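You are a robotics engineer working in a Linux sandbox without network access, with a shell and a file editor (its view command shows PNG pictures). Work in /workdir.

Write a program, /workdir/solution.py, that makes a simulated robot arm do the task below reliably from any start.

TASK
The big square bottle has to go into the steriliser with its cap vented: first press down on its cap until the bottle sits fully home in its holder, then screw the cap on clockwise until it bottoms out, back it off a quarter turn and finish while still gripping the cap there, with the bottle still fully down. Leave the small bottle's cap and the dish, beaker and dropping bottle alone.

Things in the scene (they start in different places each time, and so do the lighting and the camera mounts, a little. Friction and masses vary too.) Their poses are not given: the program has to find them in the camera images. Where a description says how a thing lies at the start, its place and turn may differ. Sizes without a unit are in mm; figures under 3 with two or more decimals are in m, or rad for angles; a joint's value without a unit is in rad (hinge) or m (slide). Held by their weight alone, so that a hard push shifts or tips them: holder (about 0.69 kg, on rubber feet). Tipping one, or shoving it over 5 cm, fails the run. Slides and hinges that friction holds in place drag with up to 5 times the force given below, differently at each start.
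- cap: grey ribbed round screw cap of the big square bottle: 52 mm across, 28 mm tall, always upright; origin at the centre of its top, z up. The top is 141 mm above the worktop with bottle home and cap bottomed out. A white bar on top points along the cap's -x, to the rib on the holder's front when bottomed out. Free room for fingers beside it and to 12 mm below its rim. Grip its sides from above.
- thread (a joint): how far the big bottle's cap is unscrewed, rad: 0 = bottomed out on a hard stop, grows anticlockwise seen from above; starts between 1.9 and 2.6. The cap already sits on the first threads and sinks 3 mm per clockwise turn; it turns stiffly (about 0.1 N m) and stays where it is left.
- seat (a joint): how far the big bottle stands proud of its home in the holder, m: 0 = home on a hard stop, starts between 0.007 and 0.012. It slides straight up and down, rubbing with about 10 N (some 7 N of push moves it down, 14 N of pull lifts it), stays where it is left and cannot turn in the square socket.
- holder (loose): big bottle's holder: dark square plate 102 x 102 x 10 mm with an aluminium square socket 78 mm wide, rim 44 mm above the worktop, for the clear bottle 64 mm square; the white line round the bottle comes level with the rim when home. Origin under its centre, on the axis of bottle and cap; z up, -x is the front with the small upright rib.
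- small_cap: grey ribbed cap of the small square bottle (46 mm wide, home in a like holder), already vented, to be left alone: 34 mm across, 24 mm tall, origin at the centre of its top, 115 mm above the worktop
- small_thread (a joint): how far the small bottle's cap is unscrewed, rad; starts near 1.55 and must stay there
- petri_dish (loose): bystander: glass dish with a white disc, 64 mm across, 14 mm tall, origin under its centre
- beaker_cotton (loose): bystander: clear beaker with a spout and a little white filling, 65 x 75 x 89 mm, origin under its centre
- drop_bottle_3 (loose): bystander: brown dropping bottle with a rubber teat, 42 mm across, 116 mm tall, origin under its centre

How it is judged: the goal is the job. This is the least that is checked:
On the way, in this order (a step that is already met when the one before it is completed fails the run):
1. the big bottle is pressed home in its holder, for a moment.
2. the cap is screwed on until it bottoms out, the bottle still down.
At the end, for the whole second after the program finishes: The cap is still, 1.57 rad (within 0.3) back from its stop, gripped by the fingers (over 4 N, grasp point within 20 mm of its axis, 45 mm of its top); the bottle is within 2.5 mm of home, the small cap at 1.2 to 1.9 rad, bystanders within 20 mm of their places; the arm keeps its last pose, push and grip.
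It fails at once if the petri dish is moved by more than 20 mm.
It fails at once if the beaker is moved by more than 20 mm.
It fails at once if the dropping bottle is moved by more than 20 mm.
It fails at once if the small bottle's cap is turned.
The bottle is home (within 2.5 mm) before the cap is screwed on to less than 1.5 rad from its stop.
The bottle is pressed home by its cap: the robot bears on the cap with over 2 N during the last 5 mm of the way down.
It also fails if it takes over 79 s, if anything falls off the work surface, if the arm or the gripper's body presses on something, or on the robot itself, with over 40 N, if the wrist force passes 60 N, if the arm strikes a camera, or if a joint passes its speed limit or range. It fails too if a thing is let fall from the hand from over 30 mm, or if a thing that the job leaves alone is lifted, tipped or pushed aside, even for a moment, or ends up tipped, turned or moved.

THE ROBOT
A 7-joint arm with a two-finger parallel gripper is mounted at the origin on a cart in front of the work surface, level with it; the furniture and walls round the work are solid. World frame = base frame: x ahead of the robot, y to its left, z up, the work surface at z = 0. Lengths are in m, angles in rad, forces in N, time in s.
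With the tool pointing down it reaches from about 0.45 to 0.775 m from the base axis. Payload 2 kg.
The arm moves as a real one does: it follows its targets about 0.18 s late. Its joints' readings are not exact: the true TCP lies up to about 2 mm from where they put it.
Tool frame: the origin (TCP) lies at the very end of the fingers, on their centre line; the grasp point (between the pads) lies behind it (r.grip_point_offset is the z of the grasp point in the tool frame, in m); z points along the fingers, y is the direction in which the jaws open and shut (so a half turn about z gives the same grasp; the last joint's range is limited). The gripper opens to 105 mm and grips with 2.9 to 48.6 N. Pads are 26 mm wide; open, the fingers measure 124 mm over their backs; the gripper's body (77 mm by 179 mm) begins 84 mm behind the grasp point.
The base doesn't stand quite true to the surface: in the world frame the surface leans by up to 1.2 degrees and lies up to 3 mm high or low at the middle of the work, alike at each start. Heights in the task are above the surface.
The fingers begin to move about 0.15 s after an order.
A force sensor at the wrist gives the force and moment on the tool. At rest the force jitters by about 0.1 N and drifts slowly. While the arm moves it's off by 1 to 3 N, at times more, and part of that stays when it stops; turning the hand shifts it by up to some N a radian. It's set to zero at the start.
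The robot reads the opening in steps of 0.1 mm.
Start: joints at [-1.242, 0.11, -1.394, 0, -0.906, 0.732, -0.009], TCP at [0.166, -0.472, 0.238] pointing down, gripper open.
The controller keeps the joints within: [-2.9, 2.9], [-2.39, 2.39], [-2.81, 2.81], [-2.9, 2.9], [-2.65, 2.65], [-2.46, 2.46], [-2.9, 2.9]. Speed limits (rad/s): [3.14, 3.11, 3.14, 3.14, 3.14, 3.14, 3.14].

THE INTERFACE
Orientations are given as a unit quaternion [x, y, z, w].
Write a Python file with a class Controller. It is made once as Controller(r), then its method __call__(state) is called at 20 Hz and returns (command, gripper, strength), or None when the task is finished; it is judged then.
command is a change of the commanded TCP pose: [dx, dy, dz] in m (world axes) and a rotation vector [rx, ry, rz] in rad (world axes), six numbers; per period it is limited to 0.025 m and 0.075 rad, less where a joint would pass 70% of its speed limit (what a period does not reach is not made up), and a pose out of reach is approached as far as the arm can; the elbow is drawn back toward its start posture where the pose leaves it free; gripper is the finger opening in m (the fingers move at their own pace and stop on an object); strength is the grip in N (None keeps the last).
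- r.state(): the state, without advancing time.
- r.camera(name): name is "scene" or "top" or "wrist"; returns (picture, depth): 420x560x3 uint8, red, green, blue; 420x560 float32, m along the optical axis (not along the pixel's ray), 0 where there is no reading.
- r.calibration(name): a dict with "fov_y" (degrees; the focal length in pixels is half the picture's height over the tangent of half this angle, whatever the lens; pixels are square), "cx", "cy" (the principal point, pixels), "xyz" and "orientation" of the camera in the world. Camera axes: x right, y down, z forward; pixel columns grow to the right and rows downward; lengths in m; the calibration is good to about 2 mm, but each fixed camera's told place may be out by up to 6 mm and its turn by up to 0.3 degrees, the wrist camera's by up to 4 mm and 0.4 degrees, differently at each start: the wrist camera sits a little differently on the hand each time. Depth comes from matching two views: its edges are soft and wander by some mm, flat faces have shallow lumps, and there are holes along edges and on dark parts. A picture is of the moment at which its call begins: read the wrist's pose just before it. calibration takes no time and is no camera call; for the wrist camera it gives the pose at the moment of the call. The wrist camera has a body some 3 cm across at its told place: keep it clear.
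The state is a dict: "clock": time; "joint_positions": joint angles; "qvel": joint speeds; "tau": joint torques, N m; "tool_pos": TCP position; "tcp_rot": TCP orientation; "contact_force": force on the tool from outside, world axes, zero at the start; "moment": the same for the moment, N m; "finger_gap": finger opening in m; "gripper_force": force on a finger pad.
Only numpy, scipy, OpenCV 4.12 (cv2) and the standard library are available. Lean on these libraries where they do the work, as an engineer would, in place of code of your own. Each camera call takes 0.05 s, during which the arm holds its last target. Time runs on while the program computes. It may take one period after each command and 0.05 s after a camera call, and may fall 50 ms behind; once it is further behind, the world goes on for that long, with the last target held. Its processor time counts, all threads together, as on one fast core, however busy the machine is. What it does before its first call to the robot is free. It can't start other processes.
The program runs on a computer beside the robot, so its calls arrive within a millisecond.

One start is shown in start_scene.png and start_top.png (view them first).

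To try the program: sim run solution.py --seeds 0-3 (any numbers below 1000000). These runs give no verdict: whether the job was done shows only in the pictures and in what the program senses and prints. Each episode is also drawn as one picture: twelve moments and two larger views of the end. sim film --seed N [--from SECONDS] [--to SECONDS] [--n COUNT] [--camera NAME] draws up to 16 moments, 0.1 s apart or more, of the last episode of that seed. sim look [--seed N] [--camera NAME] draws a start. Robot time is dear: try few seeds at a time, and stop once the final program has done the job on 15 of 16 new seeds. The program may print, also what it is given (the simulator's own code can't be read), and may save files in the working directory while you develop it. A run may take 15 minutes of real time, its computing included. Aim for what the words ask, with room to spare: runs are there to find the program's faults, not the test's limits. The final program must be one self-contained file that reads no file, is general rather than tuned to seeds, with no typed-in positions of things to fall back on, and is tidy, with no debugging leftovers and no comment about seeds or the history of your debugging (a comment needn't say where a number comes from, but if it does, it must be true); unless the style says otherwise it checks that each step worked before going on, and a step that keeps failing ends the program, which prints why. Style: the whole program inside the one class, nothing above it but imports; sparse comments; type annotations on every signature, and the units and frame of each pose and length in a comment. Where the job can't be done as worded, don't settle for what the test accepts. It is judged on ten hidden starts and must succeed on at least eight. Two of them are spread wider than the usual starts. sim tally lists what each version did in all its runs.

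View /workdir/start_scene.png

View /workdir/start_top.png

```bash
cd /workdir; ls -la; sim --help; sim run --help; sim look --help; sim film --help; python3 -V; nproc
```

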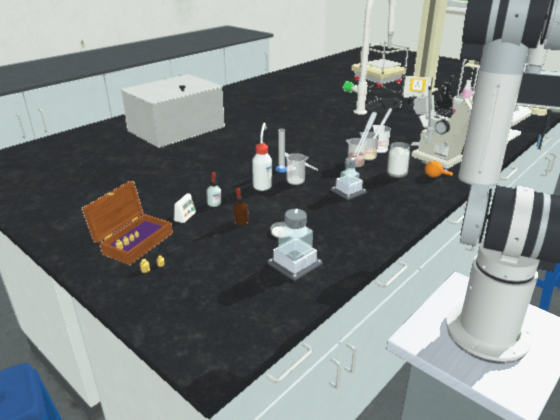

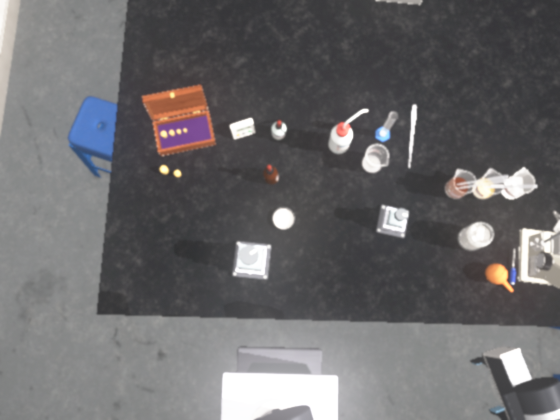

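```text
total 560
drwxr-xr-x  3 agent agent   4096 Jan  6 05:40 .
drwxr-xr-x 23 root  root    4096 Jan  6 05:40 ..
drwxr-xr-x  2 agent agent   4096 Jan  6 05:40 pics
-rw-r--r--  1 agent agent 317746 Jan  1  1970 start_scene.png
-rw-r--r--  1 agent agent 239578 Jan  1  1970 start_top.png
usage: sim [-h] {run,look,film,tally} ...

positional arguments:
  {run,look,film,tally}

options:
  -h, --help            show this help message and exit
usage: sim run [-h] [--seeds SEEDS] [--film] program

positional arguments:
  program

options:
  -h, --help     show this help message and exit
  --seeds SEEDS
  --film
usage: sim look [-h] [--seed SEED] [--camera CAMERA]

options:
  -h, --help       show this help message and exit
  --seed SEED
  --camera CAMERA
usage: sim film [-h] [--seed SEED] [--from START] [--to STOP] [--n N]
                [--camera CAMERA]

options:
  -h, --help       show this help message and exit
  --seed SEED
  --from START
  --to STOP
  --n N
  --camera CAMERA
Python 3.13.15
4
```

```bash
cd /workdir; mkdir -p data; cat > probe0.py <<'E'
import numpy as np, pickle, time
class Controller:
    def __init__(s,r):
        s.r=r
    def __call__(s,st):
        r=s.r
        d={'st':st,'off':r.grip_point_offset}
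        for n in ('top','scene','wrist'):
            d[n]=(r.calibration(n),*r.camera(n))
            print(n,d[n][0])
        print(st, r.grip_point_offset, [a for a in dir(r) if not a.startswith('_')])
        pickle.dump(d,open('/workdir/data/p0_%d.pkl'%int(time.time()*1000),'wb'))
        return None
E
time sim run probe0.py --seeds 0-5; ls data pics; python3 -c "import matplotlib; print('mpl')"; pip list 2>/dev/null
```

```text
seed 0: ran (1.45 s)
  peaks (forces smoothed over 0.04 s; joint_speed as a share of its limit): {'wrist_N': 0.02, 'joint_speed': 0.0}
  printed:
    top {'fov_y': 46.34641553810931, 'cx': 282.41050101576224, 'cy': 211.41760713190246, 'xyz': array([0.32358732, 0.02478973, 1.40213202]), 'orientation': array([ 0.70424889, -0.70288337,  0.06830483, -0.07295836])}
    scene {'fov_y': 46.56256308763716, 'cx': 283.2954940012957, 'cy': 204.8121078307228, 'xyz': array([-0.19367498,  0.82494215,  0.74258787]), 'orientation': array([-0.29608785,  0.81281688, -0.46472378,  0.18892461])}
    wrist {'fov_y': 70.65264126436975, 'cx': 278.47986635136715, 'cy': 215.18667906824078, 'xyz': array([ 0.19056065, -0.54980373,  0.41615312]), 'orientation': array([-0.16650737,  0.9760547 ,  0.13799694, -0.02343852])}
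    {'clock': 0.0, 'joint_positions': array([-1.24191328e+00,  1.10647190e-01, -1.39452327e+00,  8.56535147e-05,
           -9.06106334e-01,  7.31657210e-01, -8.86516773e-03]), 'qvel': array([-0.00373807, -0.00155565, -0.00264315, -0.00064951,  0.00158183,
            0.00608402,  0.0001878 ]), 'tau': array([-1.84629482e-01, -2.09568275e+01,  1.76357886e+01, -5.67930206e-01,
            1.48984515e+00, -1.91654940e-02,  2.44758051e-02]), 'tool_pos': array([ 0.1656597 , -0.47149201,  0.237895  ]), 'tcp_rot': array([ 5.78200215e-01,  8.15894637e-01,  4.27267158e-04, -5.18724332e-04]), 'contact_force': array([0., 0., 0.]), 'moment': array([-0.0026872 , -0.00173818, -0.00404198]), 'gripper_force': 0.0, 'finger_gap': 0.10516999999999999} -0.0115 ['MotionError', 'calibration', 'camera', 'grip_point_offset', 'state']
seed 1: ran (1.45 s)
  peaks (forces smoothed over 0.04 s; joint_speed as a share of its limit): {'wrist_N': 0.02, 'joint_speed': 0.0}
  printed:
    top {'fov_y': 46.34641553810931, 'cx': 282.41050101576224, 'cy': 211.41760713190246, 'xyz': array([0.32337911, 0.01413895, 1.39755376]), 'orientation': array([-0.69747691,  0.71122209, -0.06067589,  0.06330505])}
    scene {'fov_y': 46.56256308763716, 'cx': 283.2954940012957, 'cy': 204.8121078307228, 'xyz': array([-0.17751342,  0.84330258,  0.74547398]), 'orientation': array([-0.31588953,  0.80556583, -0.46377637,  0.19023398])}
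    wrist {'fov_y': 70.65264126436975, 'cx': 278.47986635136715, 'cy': 215.18667906824078, 'xyz': array([ 0.19055792, -0.54980457,  0.41615908]), 'orientation': array([-0.16650737,  0.9760547 ,  0.13799694, -0.02343852])}
    {'clock': 0.0, 'joint_positions': array([-1.24189097e+00,  1.10667639e-01, -1.39455439e+00,  6.34433524e-05,
           -9.06100031e-01,  7.31716229e-01, -8.90927100e-03]), 'qvel': array([-0.00322525, -0.00025327,  0.00404761,  0.00238432,  0.00202204,
            0.00342208,  0.00119251]), 'tau': array([-1.81072835e-01, -2.09303627e+01,  1.76485113e+01, -5.36426788e-01,
            1.51341969e+00, -9.00114582e-03,  2.40614371e-02]), 'tool_pos': array([ 0.165652  , -0.47146349,  0.23787112]), 'tcp_rot': array([ 5.78173700e-01,  8.15913383e-01,  4.48813903e-04, -5.67478844e-04]), 'contact_force': array([0., 0., 0.]), 'moment': array([ 0.00398866, -0.00912588,  0.00269998]), 'gripper_force': 0.0, 'finger_gap': 0.10516999999999999} -0.0115 ['MotionError', 'calibration', 'camera', 'grip_point_offset', 'state']
seed 2: ran (1.45 s)
  peaks (forces smoothed over 0.04 s; joint_speed as a share of its limit): {'wrist_N': 0.02, 'joint_speed': 0.0}
  printed:
    top {'fov_y': 46.34641553810931, 'cx': 282.41050101576224, 'cy': 211.41760713190246, 'xyz': array([0.30955208, 0.00636121, 1.42630818]), 'orientation': array([-0.69288056,  0.71441454, -0.06375403,  0.07391763])}
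    scene {'fov_y': 46.56256308763716, 'cx': 283.2954940012957, 'cy': 204.8121078307228, 'xyz': array([-0.19836941,  0.82456676,  0.75116099]), 'orientation': array([-0.31426743,  0.80734412, -0.46390075,  0.18500689])}
    wrist {'fov_y': 70.65264126436975, 'cx': 278.47986635136715, 'cy': 215.18667906824078, 'xyz': array([ 0.19055306, -0.54980026,  0.41616601]), 'orientation': array([-0.16650737,  0.9760547 ,  0.13799694, -0.02343852])}
    {'clock': 0.0, 'joint_positions': array([-1.24186093e+00,  1.10668402e-01, -1.39454004e+00,  8.35727655e-05,
           -9.06124307e-01,  7.31734130e-01, -8.89440072e-03]), 'qvel': array([ 0.00195495,  0.00114595,  0.00236284, -0.00320615,  0.00158913,
            0.00163269,  0.00010846]), 'tau': array([-1.85106917e-01, -2.09546544e+01,  1.76089575e+01, -5.68218875e-01,
            1.49709548e+00, -1.73693638e-02, -4.15009093e-03]), 'tool_pos': array([ 0.16567074, -0.47144606,  0.23787538]), 'tcp_rot': array([ 5.78166963e-01,  8.15918144e-01,  4.65311377e-04, -5.73199524e-04]), 'contact_force': array([0., 0., 0.]), 'moment': array([ 0.00100453,  0.00524071, -0.00285428]), 'gripper_force': 0.0, 'finger_gap': 0.10516999999999999} -0.0115 ['MotionError', 'calibration', 'camera', 'grip_point_offset', 'state']
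seed 3: ran (1.45 s)
  peaks (forces smoothed over 0.04 s; joint_speed as a share of its limit): {'wrist_N': 0.02, 'joint_speed': 0.0}
  printed:
    top {'fov_y': 46.34641553810931, 'cx': 282.41050101576224, 'cy': 211.41760713190246, 'xyz': array([0.32481976, 0.00597954, 1.42127394]), 'orientation': array([-0.69936237,  0.708902  , -0.05997529,  0.06894345])}
    scene {'fov_y': 46.56256308763716, 'cx': 283.2954940012957, 'cy': 204.8121078307228, 'xyz': array([-0.18883131,  0.83620483,  0.75556021]), 'orientation': array([-0.3246744 ,  0.80147086, -0.46803696,  0.18213292])}
    wrist {'fov_y': 70.65264126436975, 'cx': 278.47986635136715, 'cy': 215.18667906824078, 'xyz': array([ 0.19055811, -0.54980161,  0.41615687]), 'orientation': array([-0.16650737,  0.9760547 ,  0.13799694, -0.02343852])}
    {'clock': 0.0, 'joint_positions': array([-1.24188258e+00,  1.10664388e-01, -1.39456232e+00,  8.10370490e-05,
           -9.06070000e-01,  7.31704472e-01, -8.88736480e-03]), 'qvel': array([ 0.00012439,  0.00183808, -0.00043085, -0.00238963, -0.0001099 ,
           -0.00137366, -0.00034886]), 'tau': array([-1.58238218e-01, -2.09433530e+01,  1.76227745e+01, -5.92387952e-01,
            1.49640744e+00, -2.00851332e-03,  2.95847599e-02]), 'tool_pos': array([ 0.16566715, -0.47147228,  0.23787121]), 'tcp_rot': array([ 5.78178746e-01,  8.15909824e-01,  4.45061203e-04, -5.47306482e-04]), 'contact_force': array([0., 0., 0.]), 'moment': array([-0.00265463, -0.00369041, -0.00564329]), 'gripper_force': 0.0, 'finger_gap': 0.10516999999999999} -0.0115 ['MotionError', 'calibration', 'camera', 'grip_point_offset', 'state']
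seed 4: ran (1.45 s)
  peaks (forces smoothed over 0.04 s; joint_speed as a share of its limit): {'wrist_N': 0.02, 'joint_speed': 0.0}
  printed:
    top {'fov_y': 46.34641553810931, 'cx': 282.41050101576224, 'cy': 211.41760713190246, 'xyz': array([0.32558088, 0.01237561, 1.39414342]), 'orientation': array([-0.67606895,  0.72992137, -0.06865967,  0.07369814])}
    scene {'fov_y': 46.56256308763716, 'cx': 283.2954940012957, 'cy': 204.8121078307228, 'xyz': array([-0.18238274,  0.84691319,  0.76714489]), 'orientation': array([-0.31522238,  0.80865587, -0.46246357,  0.18121255])}
    wrist {'fov_y': 70.65264126436975, 'cx': 278.47986635136715, 'cy': 215.18667906824078, 'xyz': array([ 0.19055852, -0.54980693,  0.41615935]), 'orientation': array([-0.16650737,  0.9760547 ,  0.13799694, -0.02343852])}
    {'clock': 0.0, 'joint_positions': array([-1.24188571e+00,  1.10668578e-01, -1.39454634e+00,  9.89284458e-05,
           -9.06095376e-01,  7.31702951e-01, -8.93578527e-03]), 'qvel': array([-1.24510147e-03, -1.66057833e-03, -1.34877174e-03,  1.77575244e-04,
            1.23510365e-03,  5.76445159e-05, -3.57955899e-04]), 'tau': array([-1.75609554e-01, -2.09760725e+01,  1.76131034e+01, -5.63365534e-01,
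            1.48436826e+00,  1.74710441e-02, -1.05611923e-02]), 'tool_pos': array([ 0.16567144, -0.47146671,  0.23787444]), 'tcp_rot': array([ 5.78159784e-01,  8.15923254e-01,  4.55842146e-04, -5.46958362e-04]), 'contact_force': array([0., 0., 0.]), 'moment': array([ 0.01048194, -0.00752856,  0.0112564 ]), 'gripper_force': 0.0, 'finger_gap': 0.10516999999999999} -0.0115 ['MotionError', 'calibration', 'camera', 'grip_point_offset', 'state']
seed 5: ran (1.45 s)
  peaks (forces smoothed over 0.04 s; joint_speed as a share of its limit): {'wrist_N': 0.02, 'joint_speed': 0.0}
  printed:
    top {'fov_y': 46.34641553810931, 'cx': 282.41050101576224, 'cy': 211.41760713190246, 'xyz': array([0.29989709, 0.01229683, 1.42406405]), 'orientation': array([-0.68948047,  0.71687864, -0.07014288,  0.07603727])}
    scene {'fov_y': 46.56256308763716, 'cx': 283.2954940012957, 'cy': 204.8121078307228, 'xyz': array([-0.18677704,  0.85258963,  0.74412154]), 'orientation': array([-0.31092556,  0.8001415 , -0.47394189,  0.19615797])}
    wrist {'fov_y': 70.65264126436975, 'cx': 278.47986635136715, 'cy': 215.18667906824078, 'xyz': array([ 0.1905547 , -0.54979929,  0.41616218]), 'orientation': array([-0.16650737,  0.9760547 ,  0.13799694, -0.02343852])}
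    {'clock': 0.0, 'joint_positions': array([-1.24188089e+00,  1.10644919e-01, -1.39455214e+00,  4.70101036e-05,
           -9.06091138e-01,  7.31674914e-01, -8.94254338e-03]), 'qvel': array([-0.00195125, -0.00321189,  0.00132764, -0.00070417,  0.0014359 ,
           -0.00366289, -0.00239122]), 'tau': array([ -0.16457114, -20.98250032,  17.6373588 ,  -0.60456956,
             1.47959262,  -0.02394186,   0.0352757 ]), 'tool_pos': array([ 0.16565635, -0.47148178,  0.23788428]), 'tcp_rot': array([ 5.78156477e-01,  8.15925621e-01,  4.20168556e-04, -5.41799907e-04]), 'contact_force': array([0., 0., 0.]), 'moment': array([-0.00088584,  0.00237112,  0.00380094]), 'gripper_force': 0.0, 'finger_gap': 0.10516999999999999} -0.0115 ['MotionError', 'calibration', 'camera', 'grip_point_offset', 'state']
6 run
data:
p0_1799214065815.pkl
p0_1799214065821.pkl
p0_1799214065900.pkl
p0_1799214065952.pkl
p0_1799214070325.pkl
p0_1799214070336.pkl

pics:

real	0m10.979s
user	0m0.033s
sys	0m0.000s
Traceback (most recent call last):
  File "<string>", line 1, in <module>
    import matplotlib; print('mpl')
    ^^^^^^^^^^^^^^^^^
ModuleNotFoundError: No module named 'matplotlib'
```

```bash
cd /workdir; cat > v0.py <<'E'
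import numpy as np, pickle, glob, cv2
from scipy.spatial.transform import Rotation as R
def cloud(c,d):
    f=210/np.tan(np.radians(c['fov_y'])/2)
    v,u=np.mgrid[:420,:560]
    P=np.stack([(u-c['cx'])/f*d,(v-c['cy'])/f*d,d],-1)
    return P@R.from_quat(c['orientation']).as_matrix().T+c['xyz']
if __name__=='__main__':
  rows=[]
  for fn in sorted(glob.glob('data/p0_*')):
    D=pickle.load(open(fn,'rb'))
    row=[]
    for n in('top','scene'):
        c,im,d=D[n]
        P=cloud(c,d)
        h=cv2.applyColorMap(np.clip((P[...,2]+.02)/.2*255,0,255).astype(np.uint8),cv2.COLORMAP_JET); h[d==0]=0
        sl=(slice(100,340),slice(130,490))
        row+=[im[...,::-1][sl],h[sl]]
    rows.append(np.hstack(row))
  cv2.imwrite('pics/a.png',np.vstack(rows))
E
python3 v0.py
```

View /workdir/pics/a.png

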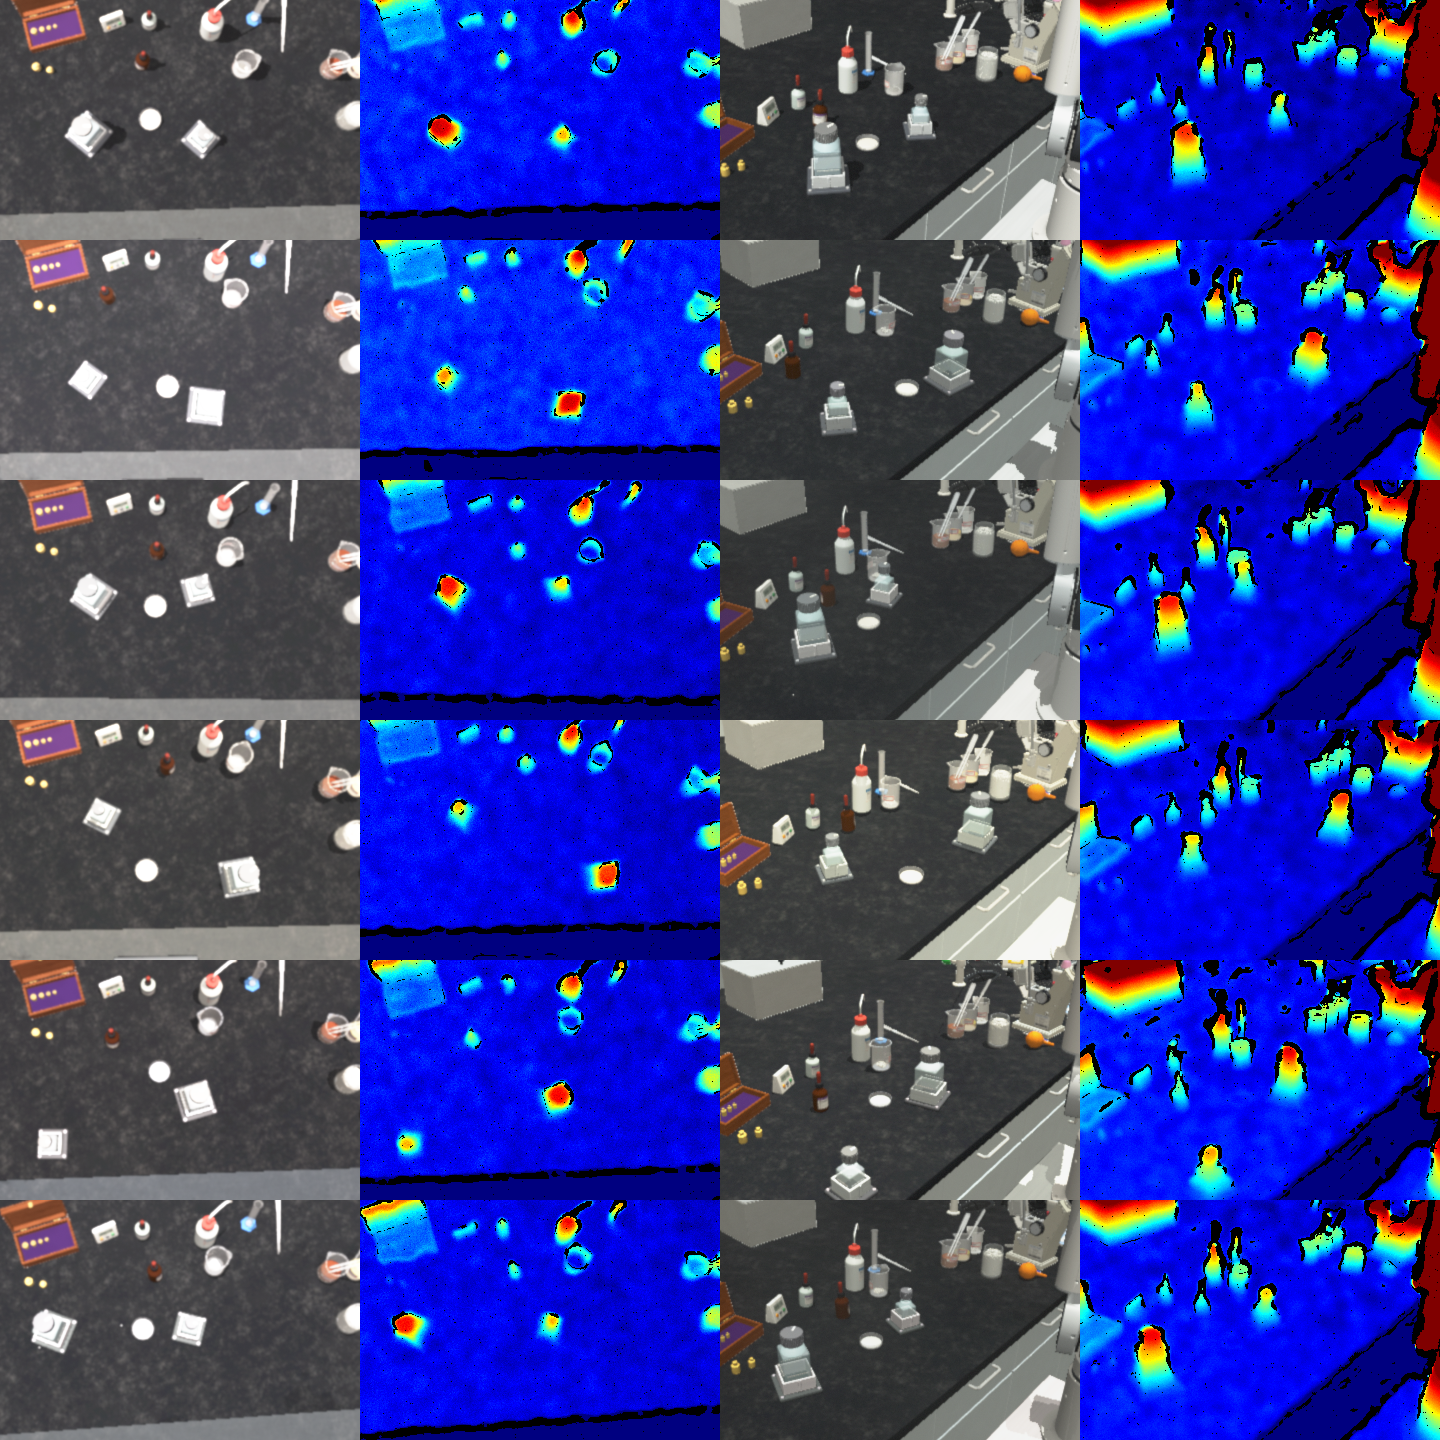

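```bash
cd /workdir; cat > v1.py <<'E'
from v0 import *
from scipy import ndimage as N
rows=[]
for fn in sorted(glob.glob('data/p0_*')):
    D=pickle.load(open(fn,'rb'))
    for n in('top','scene'):
        c,im,d=D[n]
        P=cloud(c,d)
        m=(d>0)&(P[...,0]>.4)&(P[...,0]<.9)&(abs(P[...,1])<.45)&(abs(P[...,2])<.03)
        Q=P[m]
        for t in (.03,.01,.005):
            if t<.03: Q=Q[abs(Q[:,2]-np.c_[Q[:,:2],np.ones(len(Q))]@pl)<t]
            pl=np.linalg.lstsq(np.c_[Q[:,:2],np.ones(len(Q))],Q[:,2],rcond=None)[0]
        H=P[...,2]-P[...,:2]@pl[:2]-pl[2]
        print(n,'plane',pl.round(4),(pl@[.6,0,1]).round(4))
        l,k=N.label((d>0)&(H>.10)&(P[...,0]>.3)&(np.hypot(P[...,0],P[...,1])<.95))
        for i in range(1,k+1):
            mm=l==i
            if mm.sum()<15: continue
            top=np.percentile(H[mm],90)
            t=mm&(H>top-.02)
            print('   ',mm.sum(),t.sum(),P[t][:,:2].mean(0).round(3),top.round(3),im[t].mean(0).round())
E
python3 v1.py
```

```text
top plane [0.0061 0.0107 0.0033] 0.007
    44 40 [ 0.871 -0.298] 0.123 [185. 177. 172.]
    231 98 [ 0.819 -0.15 ] 0.152 [252. 165. 151.]
    96 45 [ 0.695 -0.576] 0.154 [255. 254. 254.]
    511 160 [ 0.474 -0.679] 0.168 [128. 123. 121.]
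    466 278 [0.524 0.21 ] 0.156 [249. 247. 246.]
    80 80 [ 0.502 -0.112] 0.116 [248. 245. 243.]
scene plane [ 0.0105  0.0136 -0.0116] -0.0053
    148 71 [ 0.57 -0.73] 0.212 [167. 167. 159.]
    856 140 [ 0.413 -0.69 ] 0.193 [184. 181. 162.]
    138 60 [ 0.82  -0.154] 0.14 [201.  80.  67.]
    59 59 [ 0.496 -0.105] 0.114 [144. 145. 141.]
    585 255 [0.515 0.222] 0.149 [133. 134. 131.]
top plane [0.0017 0.0037 0.0113] 0.0124
    55 52 [ 0.865 -0.303] 0.125 [200. 192. 192.]
    226 94 [ 0.818 -0.161] 0.15 [255. 191. 177.]
    163 85 [ 0.685 -0.574] 0.16 [255. 254. 254.]
    33 26 [ 0.673 -0.661] 0.139 [252. 251. 251.]
    356 134 [ 0.468 -0.674] 0.166 [166. 160. 160.]
    96 96 [0.502 0.205] 0.116 [255. 255. 255.]
    411 261 [ 0.424 -0.124] 0.152 [255. 255. 255.]
scene plane [ 0.0075  0.0079 -0.001 ] 0.0035
    1206 275 [ 0.478 -0.71 ] 0.212 [131. 132. 121.]
    113 52 [ 0.822 -0.155] 0.137 [164.  77.  67.]
    469 178 [ 0.422 -0.114] 0.149 [132. 132. 134.]
    69 69 [0.503 0.221] 0.113 [138. 138. 140.]
top plane [ 0.0043  0.0094 -0.0034] -0.0009
    58 54 [ 0.877 -0.307] 0.122 [187. 180. 177.]
    243 100 [ 0.824 -0.16 ] 0.146 [251. 154. 141.]
    105 58 [ 0.686 -0.58 ] 0.162 [253. 253. 252.]
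    28 26 [ 0.681 -0.654] 0.126 [254. 254. 253.]
    419 245 [0.592 0.202] 0.152 [246. 245. 245.]
    78 78 [ 0.61 -0.1 ] 0.115 [245. 243. 243.]
    178 70 [ 0.479 -0.685] 0.139 [201. 194. 191.]
scene plane [ 0.0065  0.0147 -0.0027] 0.0012
    1106 239 [ 0.464 -0.708] 0.205 [141. 141. 130.]
    20 20 [ 0.873 -0.315] 0.119 [134. 135. 130.]
    162 80 [ 0.816 -0.16 ] 0.135 [172.  85.  76.]
    85 85 [ 0.6   -0.094] 0.112 [123. 128. 127.]
    557 270 [0.567 0.209] 0.148 [110. 115. 114.]
top plane [ 0.0045  0.0131 -0.0012] 0.0015
    50 49 [ 0.867 -0.29 ] 0.122 [171. 163. 154.]
    256 128 [ 0.812 -0.145] 0.151 [247. 157. 142.]
    103 51 [ 0.679 -0.573] 0.159 [244. 240. 234.]
    22 20 [ 0.669 -0.66 ] 0.145 [242. 236. 229.]
    63 63 [0.623 0.161] 0.117 [251. 249. 247.]
    543 180 [ 0.463 -0.672] 0.173 [115. 110. 105.]
    406 275 [ 0.43  -0.224] 0.15 [248. 247. 244.]
scene plane [ 0.0074  0.0106 -0.0041] 0.0003
    1401 281 [ 0.445 -0.702] 0.215 [189. 184. 160.]
    133 65 [ 0.821 -0.152] 0.138 [224. 107.  88.]
    330 160 [ 0.431 -0.221] 0.148 [159. 161. 153.]
    83 83 [0.619 0.16 ] 0.113 [163. 165. 157.]
top plane [0.0024 0.0098 0.0004] 0.0018
    31 29 [ 0.871 -0.302] 0.125 [136. 128. 125.]
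    257 128 [ 0.818 -0.157] 0.145 [249. 156. 141.]
    102 50 [ 0.681 -0.573] 0.155 [238. 231. 226.]
    17 16 [ 0.671 -0.665] 0.136 [218. 208. 202.]
    612 204 [ 0.465 -0.678] 0.173 [94. 91. 91.]
    408 249 [ 0.501 -0.1  ] 0.154 [252. 250. 249.]
    92 92 [0.391 0.307] 0.117 [248. 246. 245.]
scene plane [-0.0029  0.0079  0.0088] 0.0071
    1242 242 [ 0.44  -0.685] 0.218 [147. 144. 127.]
    15 14 [ 0.885 -0.311] 0.122 [135. 133. 125.]
    173 73 [ 0.822 -0.151] 0.142 [189.  82.  66.]
    375 158 [ 0.506 -0.087] 0.152 [152. 152. 145.]
    133 133 [0.393 0.321] 0.114 [159. 159. 152.]
top plane [ 0.0022  0.0083 -0.0008] 0.0005
    42 42 [ 0.861 -0.303] 0.121 [154. 149. 147.]
    305 140 [ 0.811 -0.153] 0.154 [251. 163. 149.]
    138 69 [ 0.675 -0.575] 0.154 [248. 246. 244.]
    16 16 [ 0.67  -0.658] 0.118 [242. 239. 238.]
    17 16 [ 0.662 -0.665] 0.144 [235. 230. 228.]
    431 126 [ 0.459 -0.676] 0.16 [115. 112. 111.]
    377 228 [0.569 0.292] 0.151 [242. 240. 242.]
    85 85 [ 0.555 -0.091] 0.12 [252. 250. 251.]
scene plane [0.0059 0.0093 0.0014] 0.0049
    1353 246 [ 0.425 -0.701] 0.223 [136. 135. 121.]
    114 59 [ 0.823 -0.149] 0.135 [172.  84.  72.]
    70 70 [ 0.553 -0.084] 0.111 [119. 120. 120.]
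    600 257 [0.568 0.304] 0.148 [119. 120. 120.]
```

```bash
cd /workdir; cat > probe1.py <<'E'
import numpy as np, pickle, time
from scipy.spatial.transform import Rotation as R
from scipy import ndimage as N
def cloud(c,d):
    f=210/np.tan(np.radians(c['fov_y'])/2)
    v,u=np.mgrid[:420,:560]
    P=np.stack([(u-c['cx'])/f*d,(v-c['cy'])/f*d,d],-1)
    return P@R.from_quat(c['orientation']).as_matrix().T+c['xyz']
def down(yaw): return R.from_euler('z',yaw)*R.from_euler('y',np.pi)
class Controller:
    def __init__(s,r):
        s.r=r; s.g=s.run(); s.log=[]; s.gap=.105; s.views=[]; s.ph=''; s.grip=20
    def __call__(s,st):
        s.st=st
        c=next(s.g,None)
        if c is None:
            pickle.dump((s.log,s.views),open('/workdir/data/p1_%d.pkl'%int(time.time()*1000),'wb')); return None
        s.log.append((s.ph,st,s.p.copy(),s.q.as_quat()))
        return c,s.gap,s.grip
    def step(s,p,q):
        c=np.r_[p-s.p,(q*s.q.inv()).as_rotvec()]; s.p=p.copy(); s.q=q
        return c
    def wait(s,t):
        for i in range(int(t*20)): yield np.zeros(6)
    def move(s,p,yaw,T):
        p0=s.p.copy(); y0=s.yaw; n=int(T*20)
        for i in range(1,n+1):
            a=i/n; a=a*a*(3-2*a)
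            s.yaw=y0+(yaw-y0)*a
            yield s.step(p0+(np.array(p)-p0)*a,down(s.yaw))
    def look(s):
        c=s.r.calibration('wrist'); st=s.r.state(); s.views.append((st,c,*s.r.camera('wrist')))
        print('err',(st['tool_pos']-s.p).round(5),(R.from_quat(st['tcp_rot'])*s.q.inv()).as_rotvec().round(4),st['joint_positions'].round(2),st['contact_force'].round(2),st['moment'].round(3))
    def run(s):
        s.p=s.st['tool_pos'].copy(); s.q=R.from_quat(s.st['tcp_rot'])
        x=s.q.as_matrix()[:,0]; s.yaw=np.arctan2(-x[1],-x[0])
        c=s.r.calibration('top'); im,d=s.r.camera('top'); P=cloud(c,d)
        l,k=N.label((d>0)&(P[...,2]>.13)&(P[...,0]>.3)&(P[...,0]<.75)&(abs(P[...,1])<.45))
        i=np.argmax(np.bincount(l.ravel())[1:])+1
        xy=P[l==i][:,:2].mean(0); az=np.arctan2(xy[1],xy[0]); print(xy)
        yield from s.move([.33,-.38,.30],-.85,1.5)
        yield from s.move([*xy,.26],az-1.57,3)
        yield from s.wait(.7); s.look()
        yield from s.move([*xy,.19],az-1.57,1)
        yield from s.wait(.7); s.look(); s.look()
        yield from s.move([*xy,.19],az,2)
        yield from s.wait(.7); s.look()
        yield from s.move([*xy,.19],az+1.57,2)
        yield from s.wait(.7); s.look()
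        s.gap=0
        yield from s.wait(2); s.look()
        s.ph='press'
        yield from s.move([*xy,.165],az+1.57,1)
        yield from s.wait(.7)
        f0=s.st['contact_force'].copy()
        for i in range(300):
            f=(s.st['contact_force']-f0)[2]
            if f>45: break
            yield s.step(s.p-[0,0,.0002 if f<25 else .0001],s.q)
        yield from s.wait(1)
        s.ph='up'
        yield from s.move([*xy,.19],az+1.57,1)
        s.gap=.105
        yield from s.wait(1.5); s.look()
E
time sim run probe1.py --seeds 0-1; ls data pics
```

```text
seed 0: ran (29.65 s)
  peaks (forces smoothed over 0.04 s; joint_speed as a share of its limit): {'wrist_N': 47.88, 'joint_speed': 0.37}
  printed:
    [0.59193829 0.20145089]
    err [ 4.0e-05 -3.2e-04  6.7e-04] [-0.0012 -0.0004 -0.0001] [ 0.32  0.45 -0.96 -0.   -0.8   0.93  1.56] [-0.14 -0.16 -0.04] [-0.003  0.002  0.003]
    err [ 0.00028 -0.00016  0.00083] [-0.001  -0.0011 -0.0001] [ 0.32  0.46 -1.1  -0.   -0.77  0.81  1.56] [-0.05  0.26  0.14] [ 0.008  0.001 -0.014]
    err [ 0.00029 -0.00014  0.00081] [-0.001  -0.0011 -0.0001] [ 0.32  0.46 -1.1  -0.   -0.77  0.81  1.56] [-0.02  0.08  0.17] [ 0.007  0.008 -0.011]
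    err [ 8.0e-05 -2.4e-04 -3.8e-04] [-0.0011 -0.0006  0.0008] [ 0.32  0.46 -1.1  -0.   -0.77  0.81 -0.01] [-3.62 -2.4   0.09] [-0.105  0.125 -0.03 ]
    err [-0.00069  0.00017 -0.00053] [0.0007 0.0016 0.0012] [ 0.32  0.46 -1.1   0.   -0.77  0.81 -1.58] [-1.17 -5.85  0.19] [-0.226  0.03  -0.069]
    err [ 7.0e-05 -3.7e-04  4.7e-04] [ 0.001   0.0005 -0.    ] [ 0.32  0.46 -1.1   0.   -0.77  0.81 -1.58] [-1.1  -5.86  0.12] [-0.219  0.023 -0.052]
    err [-0.00024 -0.00056  0.00066] [ 0.0007  0.0011 -0.    ] [ 0.32  0.46 -1.1   0.   -0.78  0.81 -1.58] [-1.14 -5.81 -0.03] [-0.226  0.028 -0.068]
seed 1: ran (30.3 s)
  peaks (forces smoothed over 0.04 s; joint_speed as a share of its limit): {'wrist_N': 47.8, 'joint_speed': 0.37}
  printed:
    [ 0.43016204 -0.22402773]
    err [ 2.00e-05 -2.40e-04  1.02e-03] [-0.0014  0.0001 -0.0001] [-0.49  0.07 -1.39 -0.   -0.93  0.76  1.56] [-1.66 -0.33  0.04] [-0.    -0.009  0.013]
    err [ 0.00013 -0.00027  0.00074] [-0.0013  0.0004 -0.0001] [-0.49  0.09 -1.52 -0.   -0.89  0.64  1.56] [-1.48 -0.25  0.12] [ 0.001 -0.009  0.014]
    err [ 0.00012 -0.00026  0.00073] [-0.0013  0.0004 -0.0001] [-0.49  0.09 -1.52 -0.   -0.89  0.64  1.56] [-1.42 -0.33  0.08] [ 0.006 -0.007  0.018]
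    err [-1.9e-04 -5.7e-04 -3.0e-05] [-0.0021  0.001   0.0012] [-0.49  0.09 -1.53 -0.   -0.88  0.64 -0.01] [0.78 1.42 0.18] [ 0.001  0.003 -0.022]
    err [-3.0e-05 -2.8e-04 -5.0e-05] [ 0.0011 -0.0007  0.    ] [-0.49  0.09 -1.53  0.   -0.88  0.64 -1.58] [-0.83  3.72  0.19] [-0.003  0.008 -0.054]
    err [ 0.00016 -0.00038  0.00056] [ 0.001  -0.0009 -0.0001] [-0.49  0.09 -1.53  0.   -0.88  0.64 -1.58] [-0.8   3.78  0.13] [ 0.     0.008 -0.049]
    err [-8.0e-05 -3.5e-04  6.2e-04] [ 0.0011 -0.0004 -0.    ] [-0.49  0.09 -1.53  0.   -0.88  0.64 -1.58] [-0.73  3.77  0.08] [-0.002  0.006 -0.049]
seed 0 drawn, picture: /workdir/pics/film_8_0.png
seed 1 drawn, picture: /workdir/pics/film_8_1.png
2 run
data:
p0_1799214065815.pkl
p0_1799214065821.pkl
p0_1799214065900.pkl
p0_1799214065952.pkl
p0_1799214070325.pkl
p0_1799214070336.pkl
p1_1799214154042.pkl
p1_1799214154712.pkl

pics:
a.png
film_8_0.png
film_8_1.png

real	0m27.038s
user	0m0.030s
sys	0m0.014s
```

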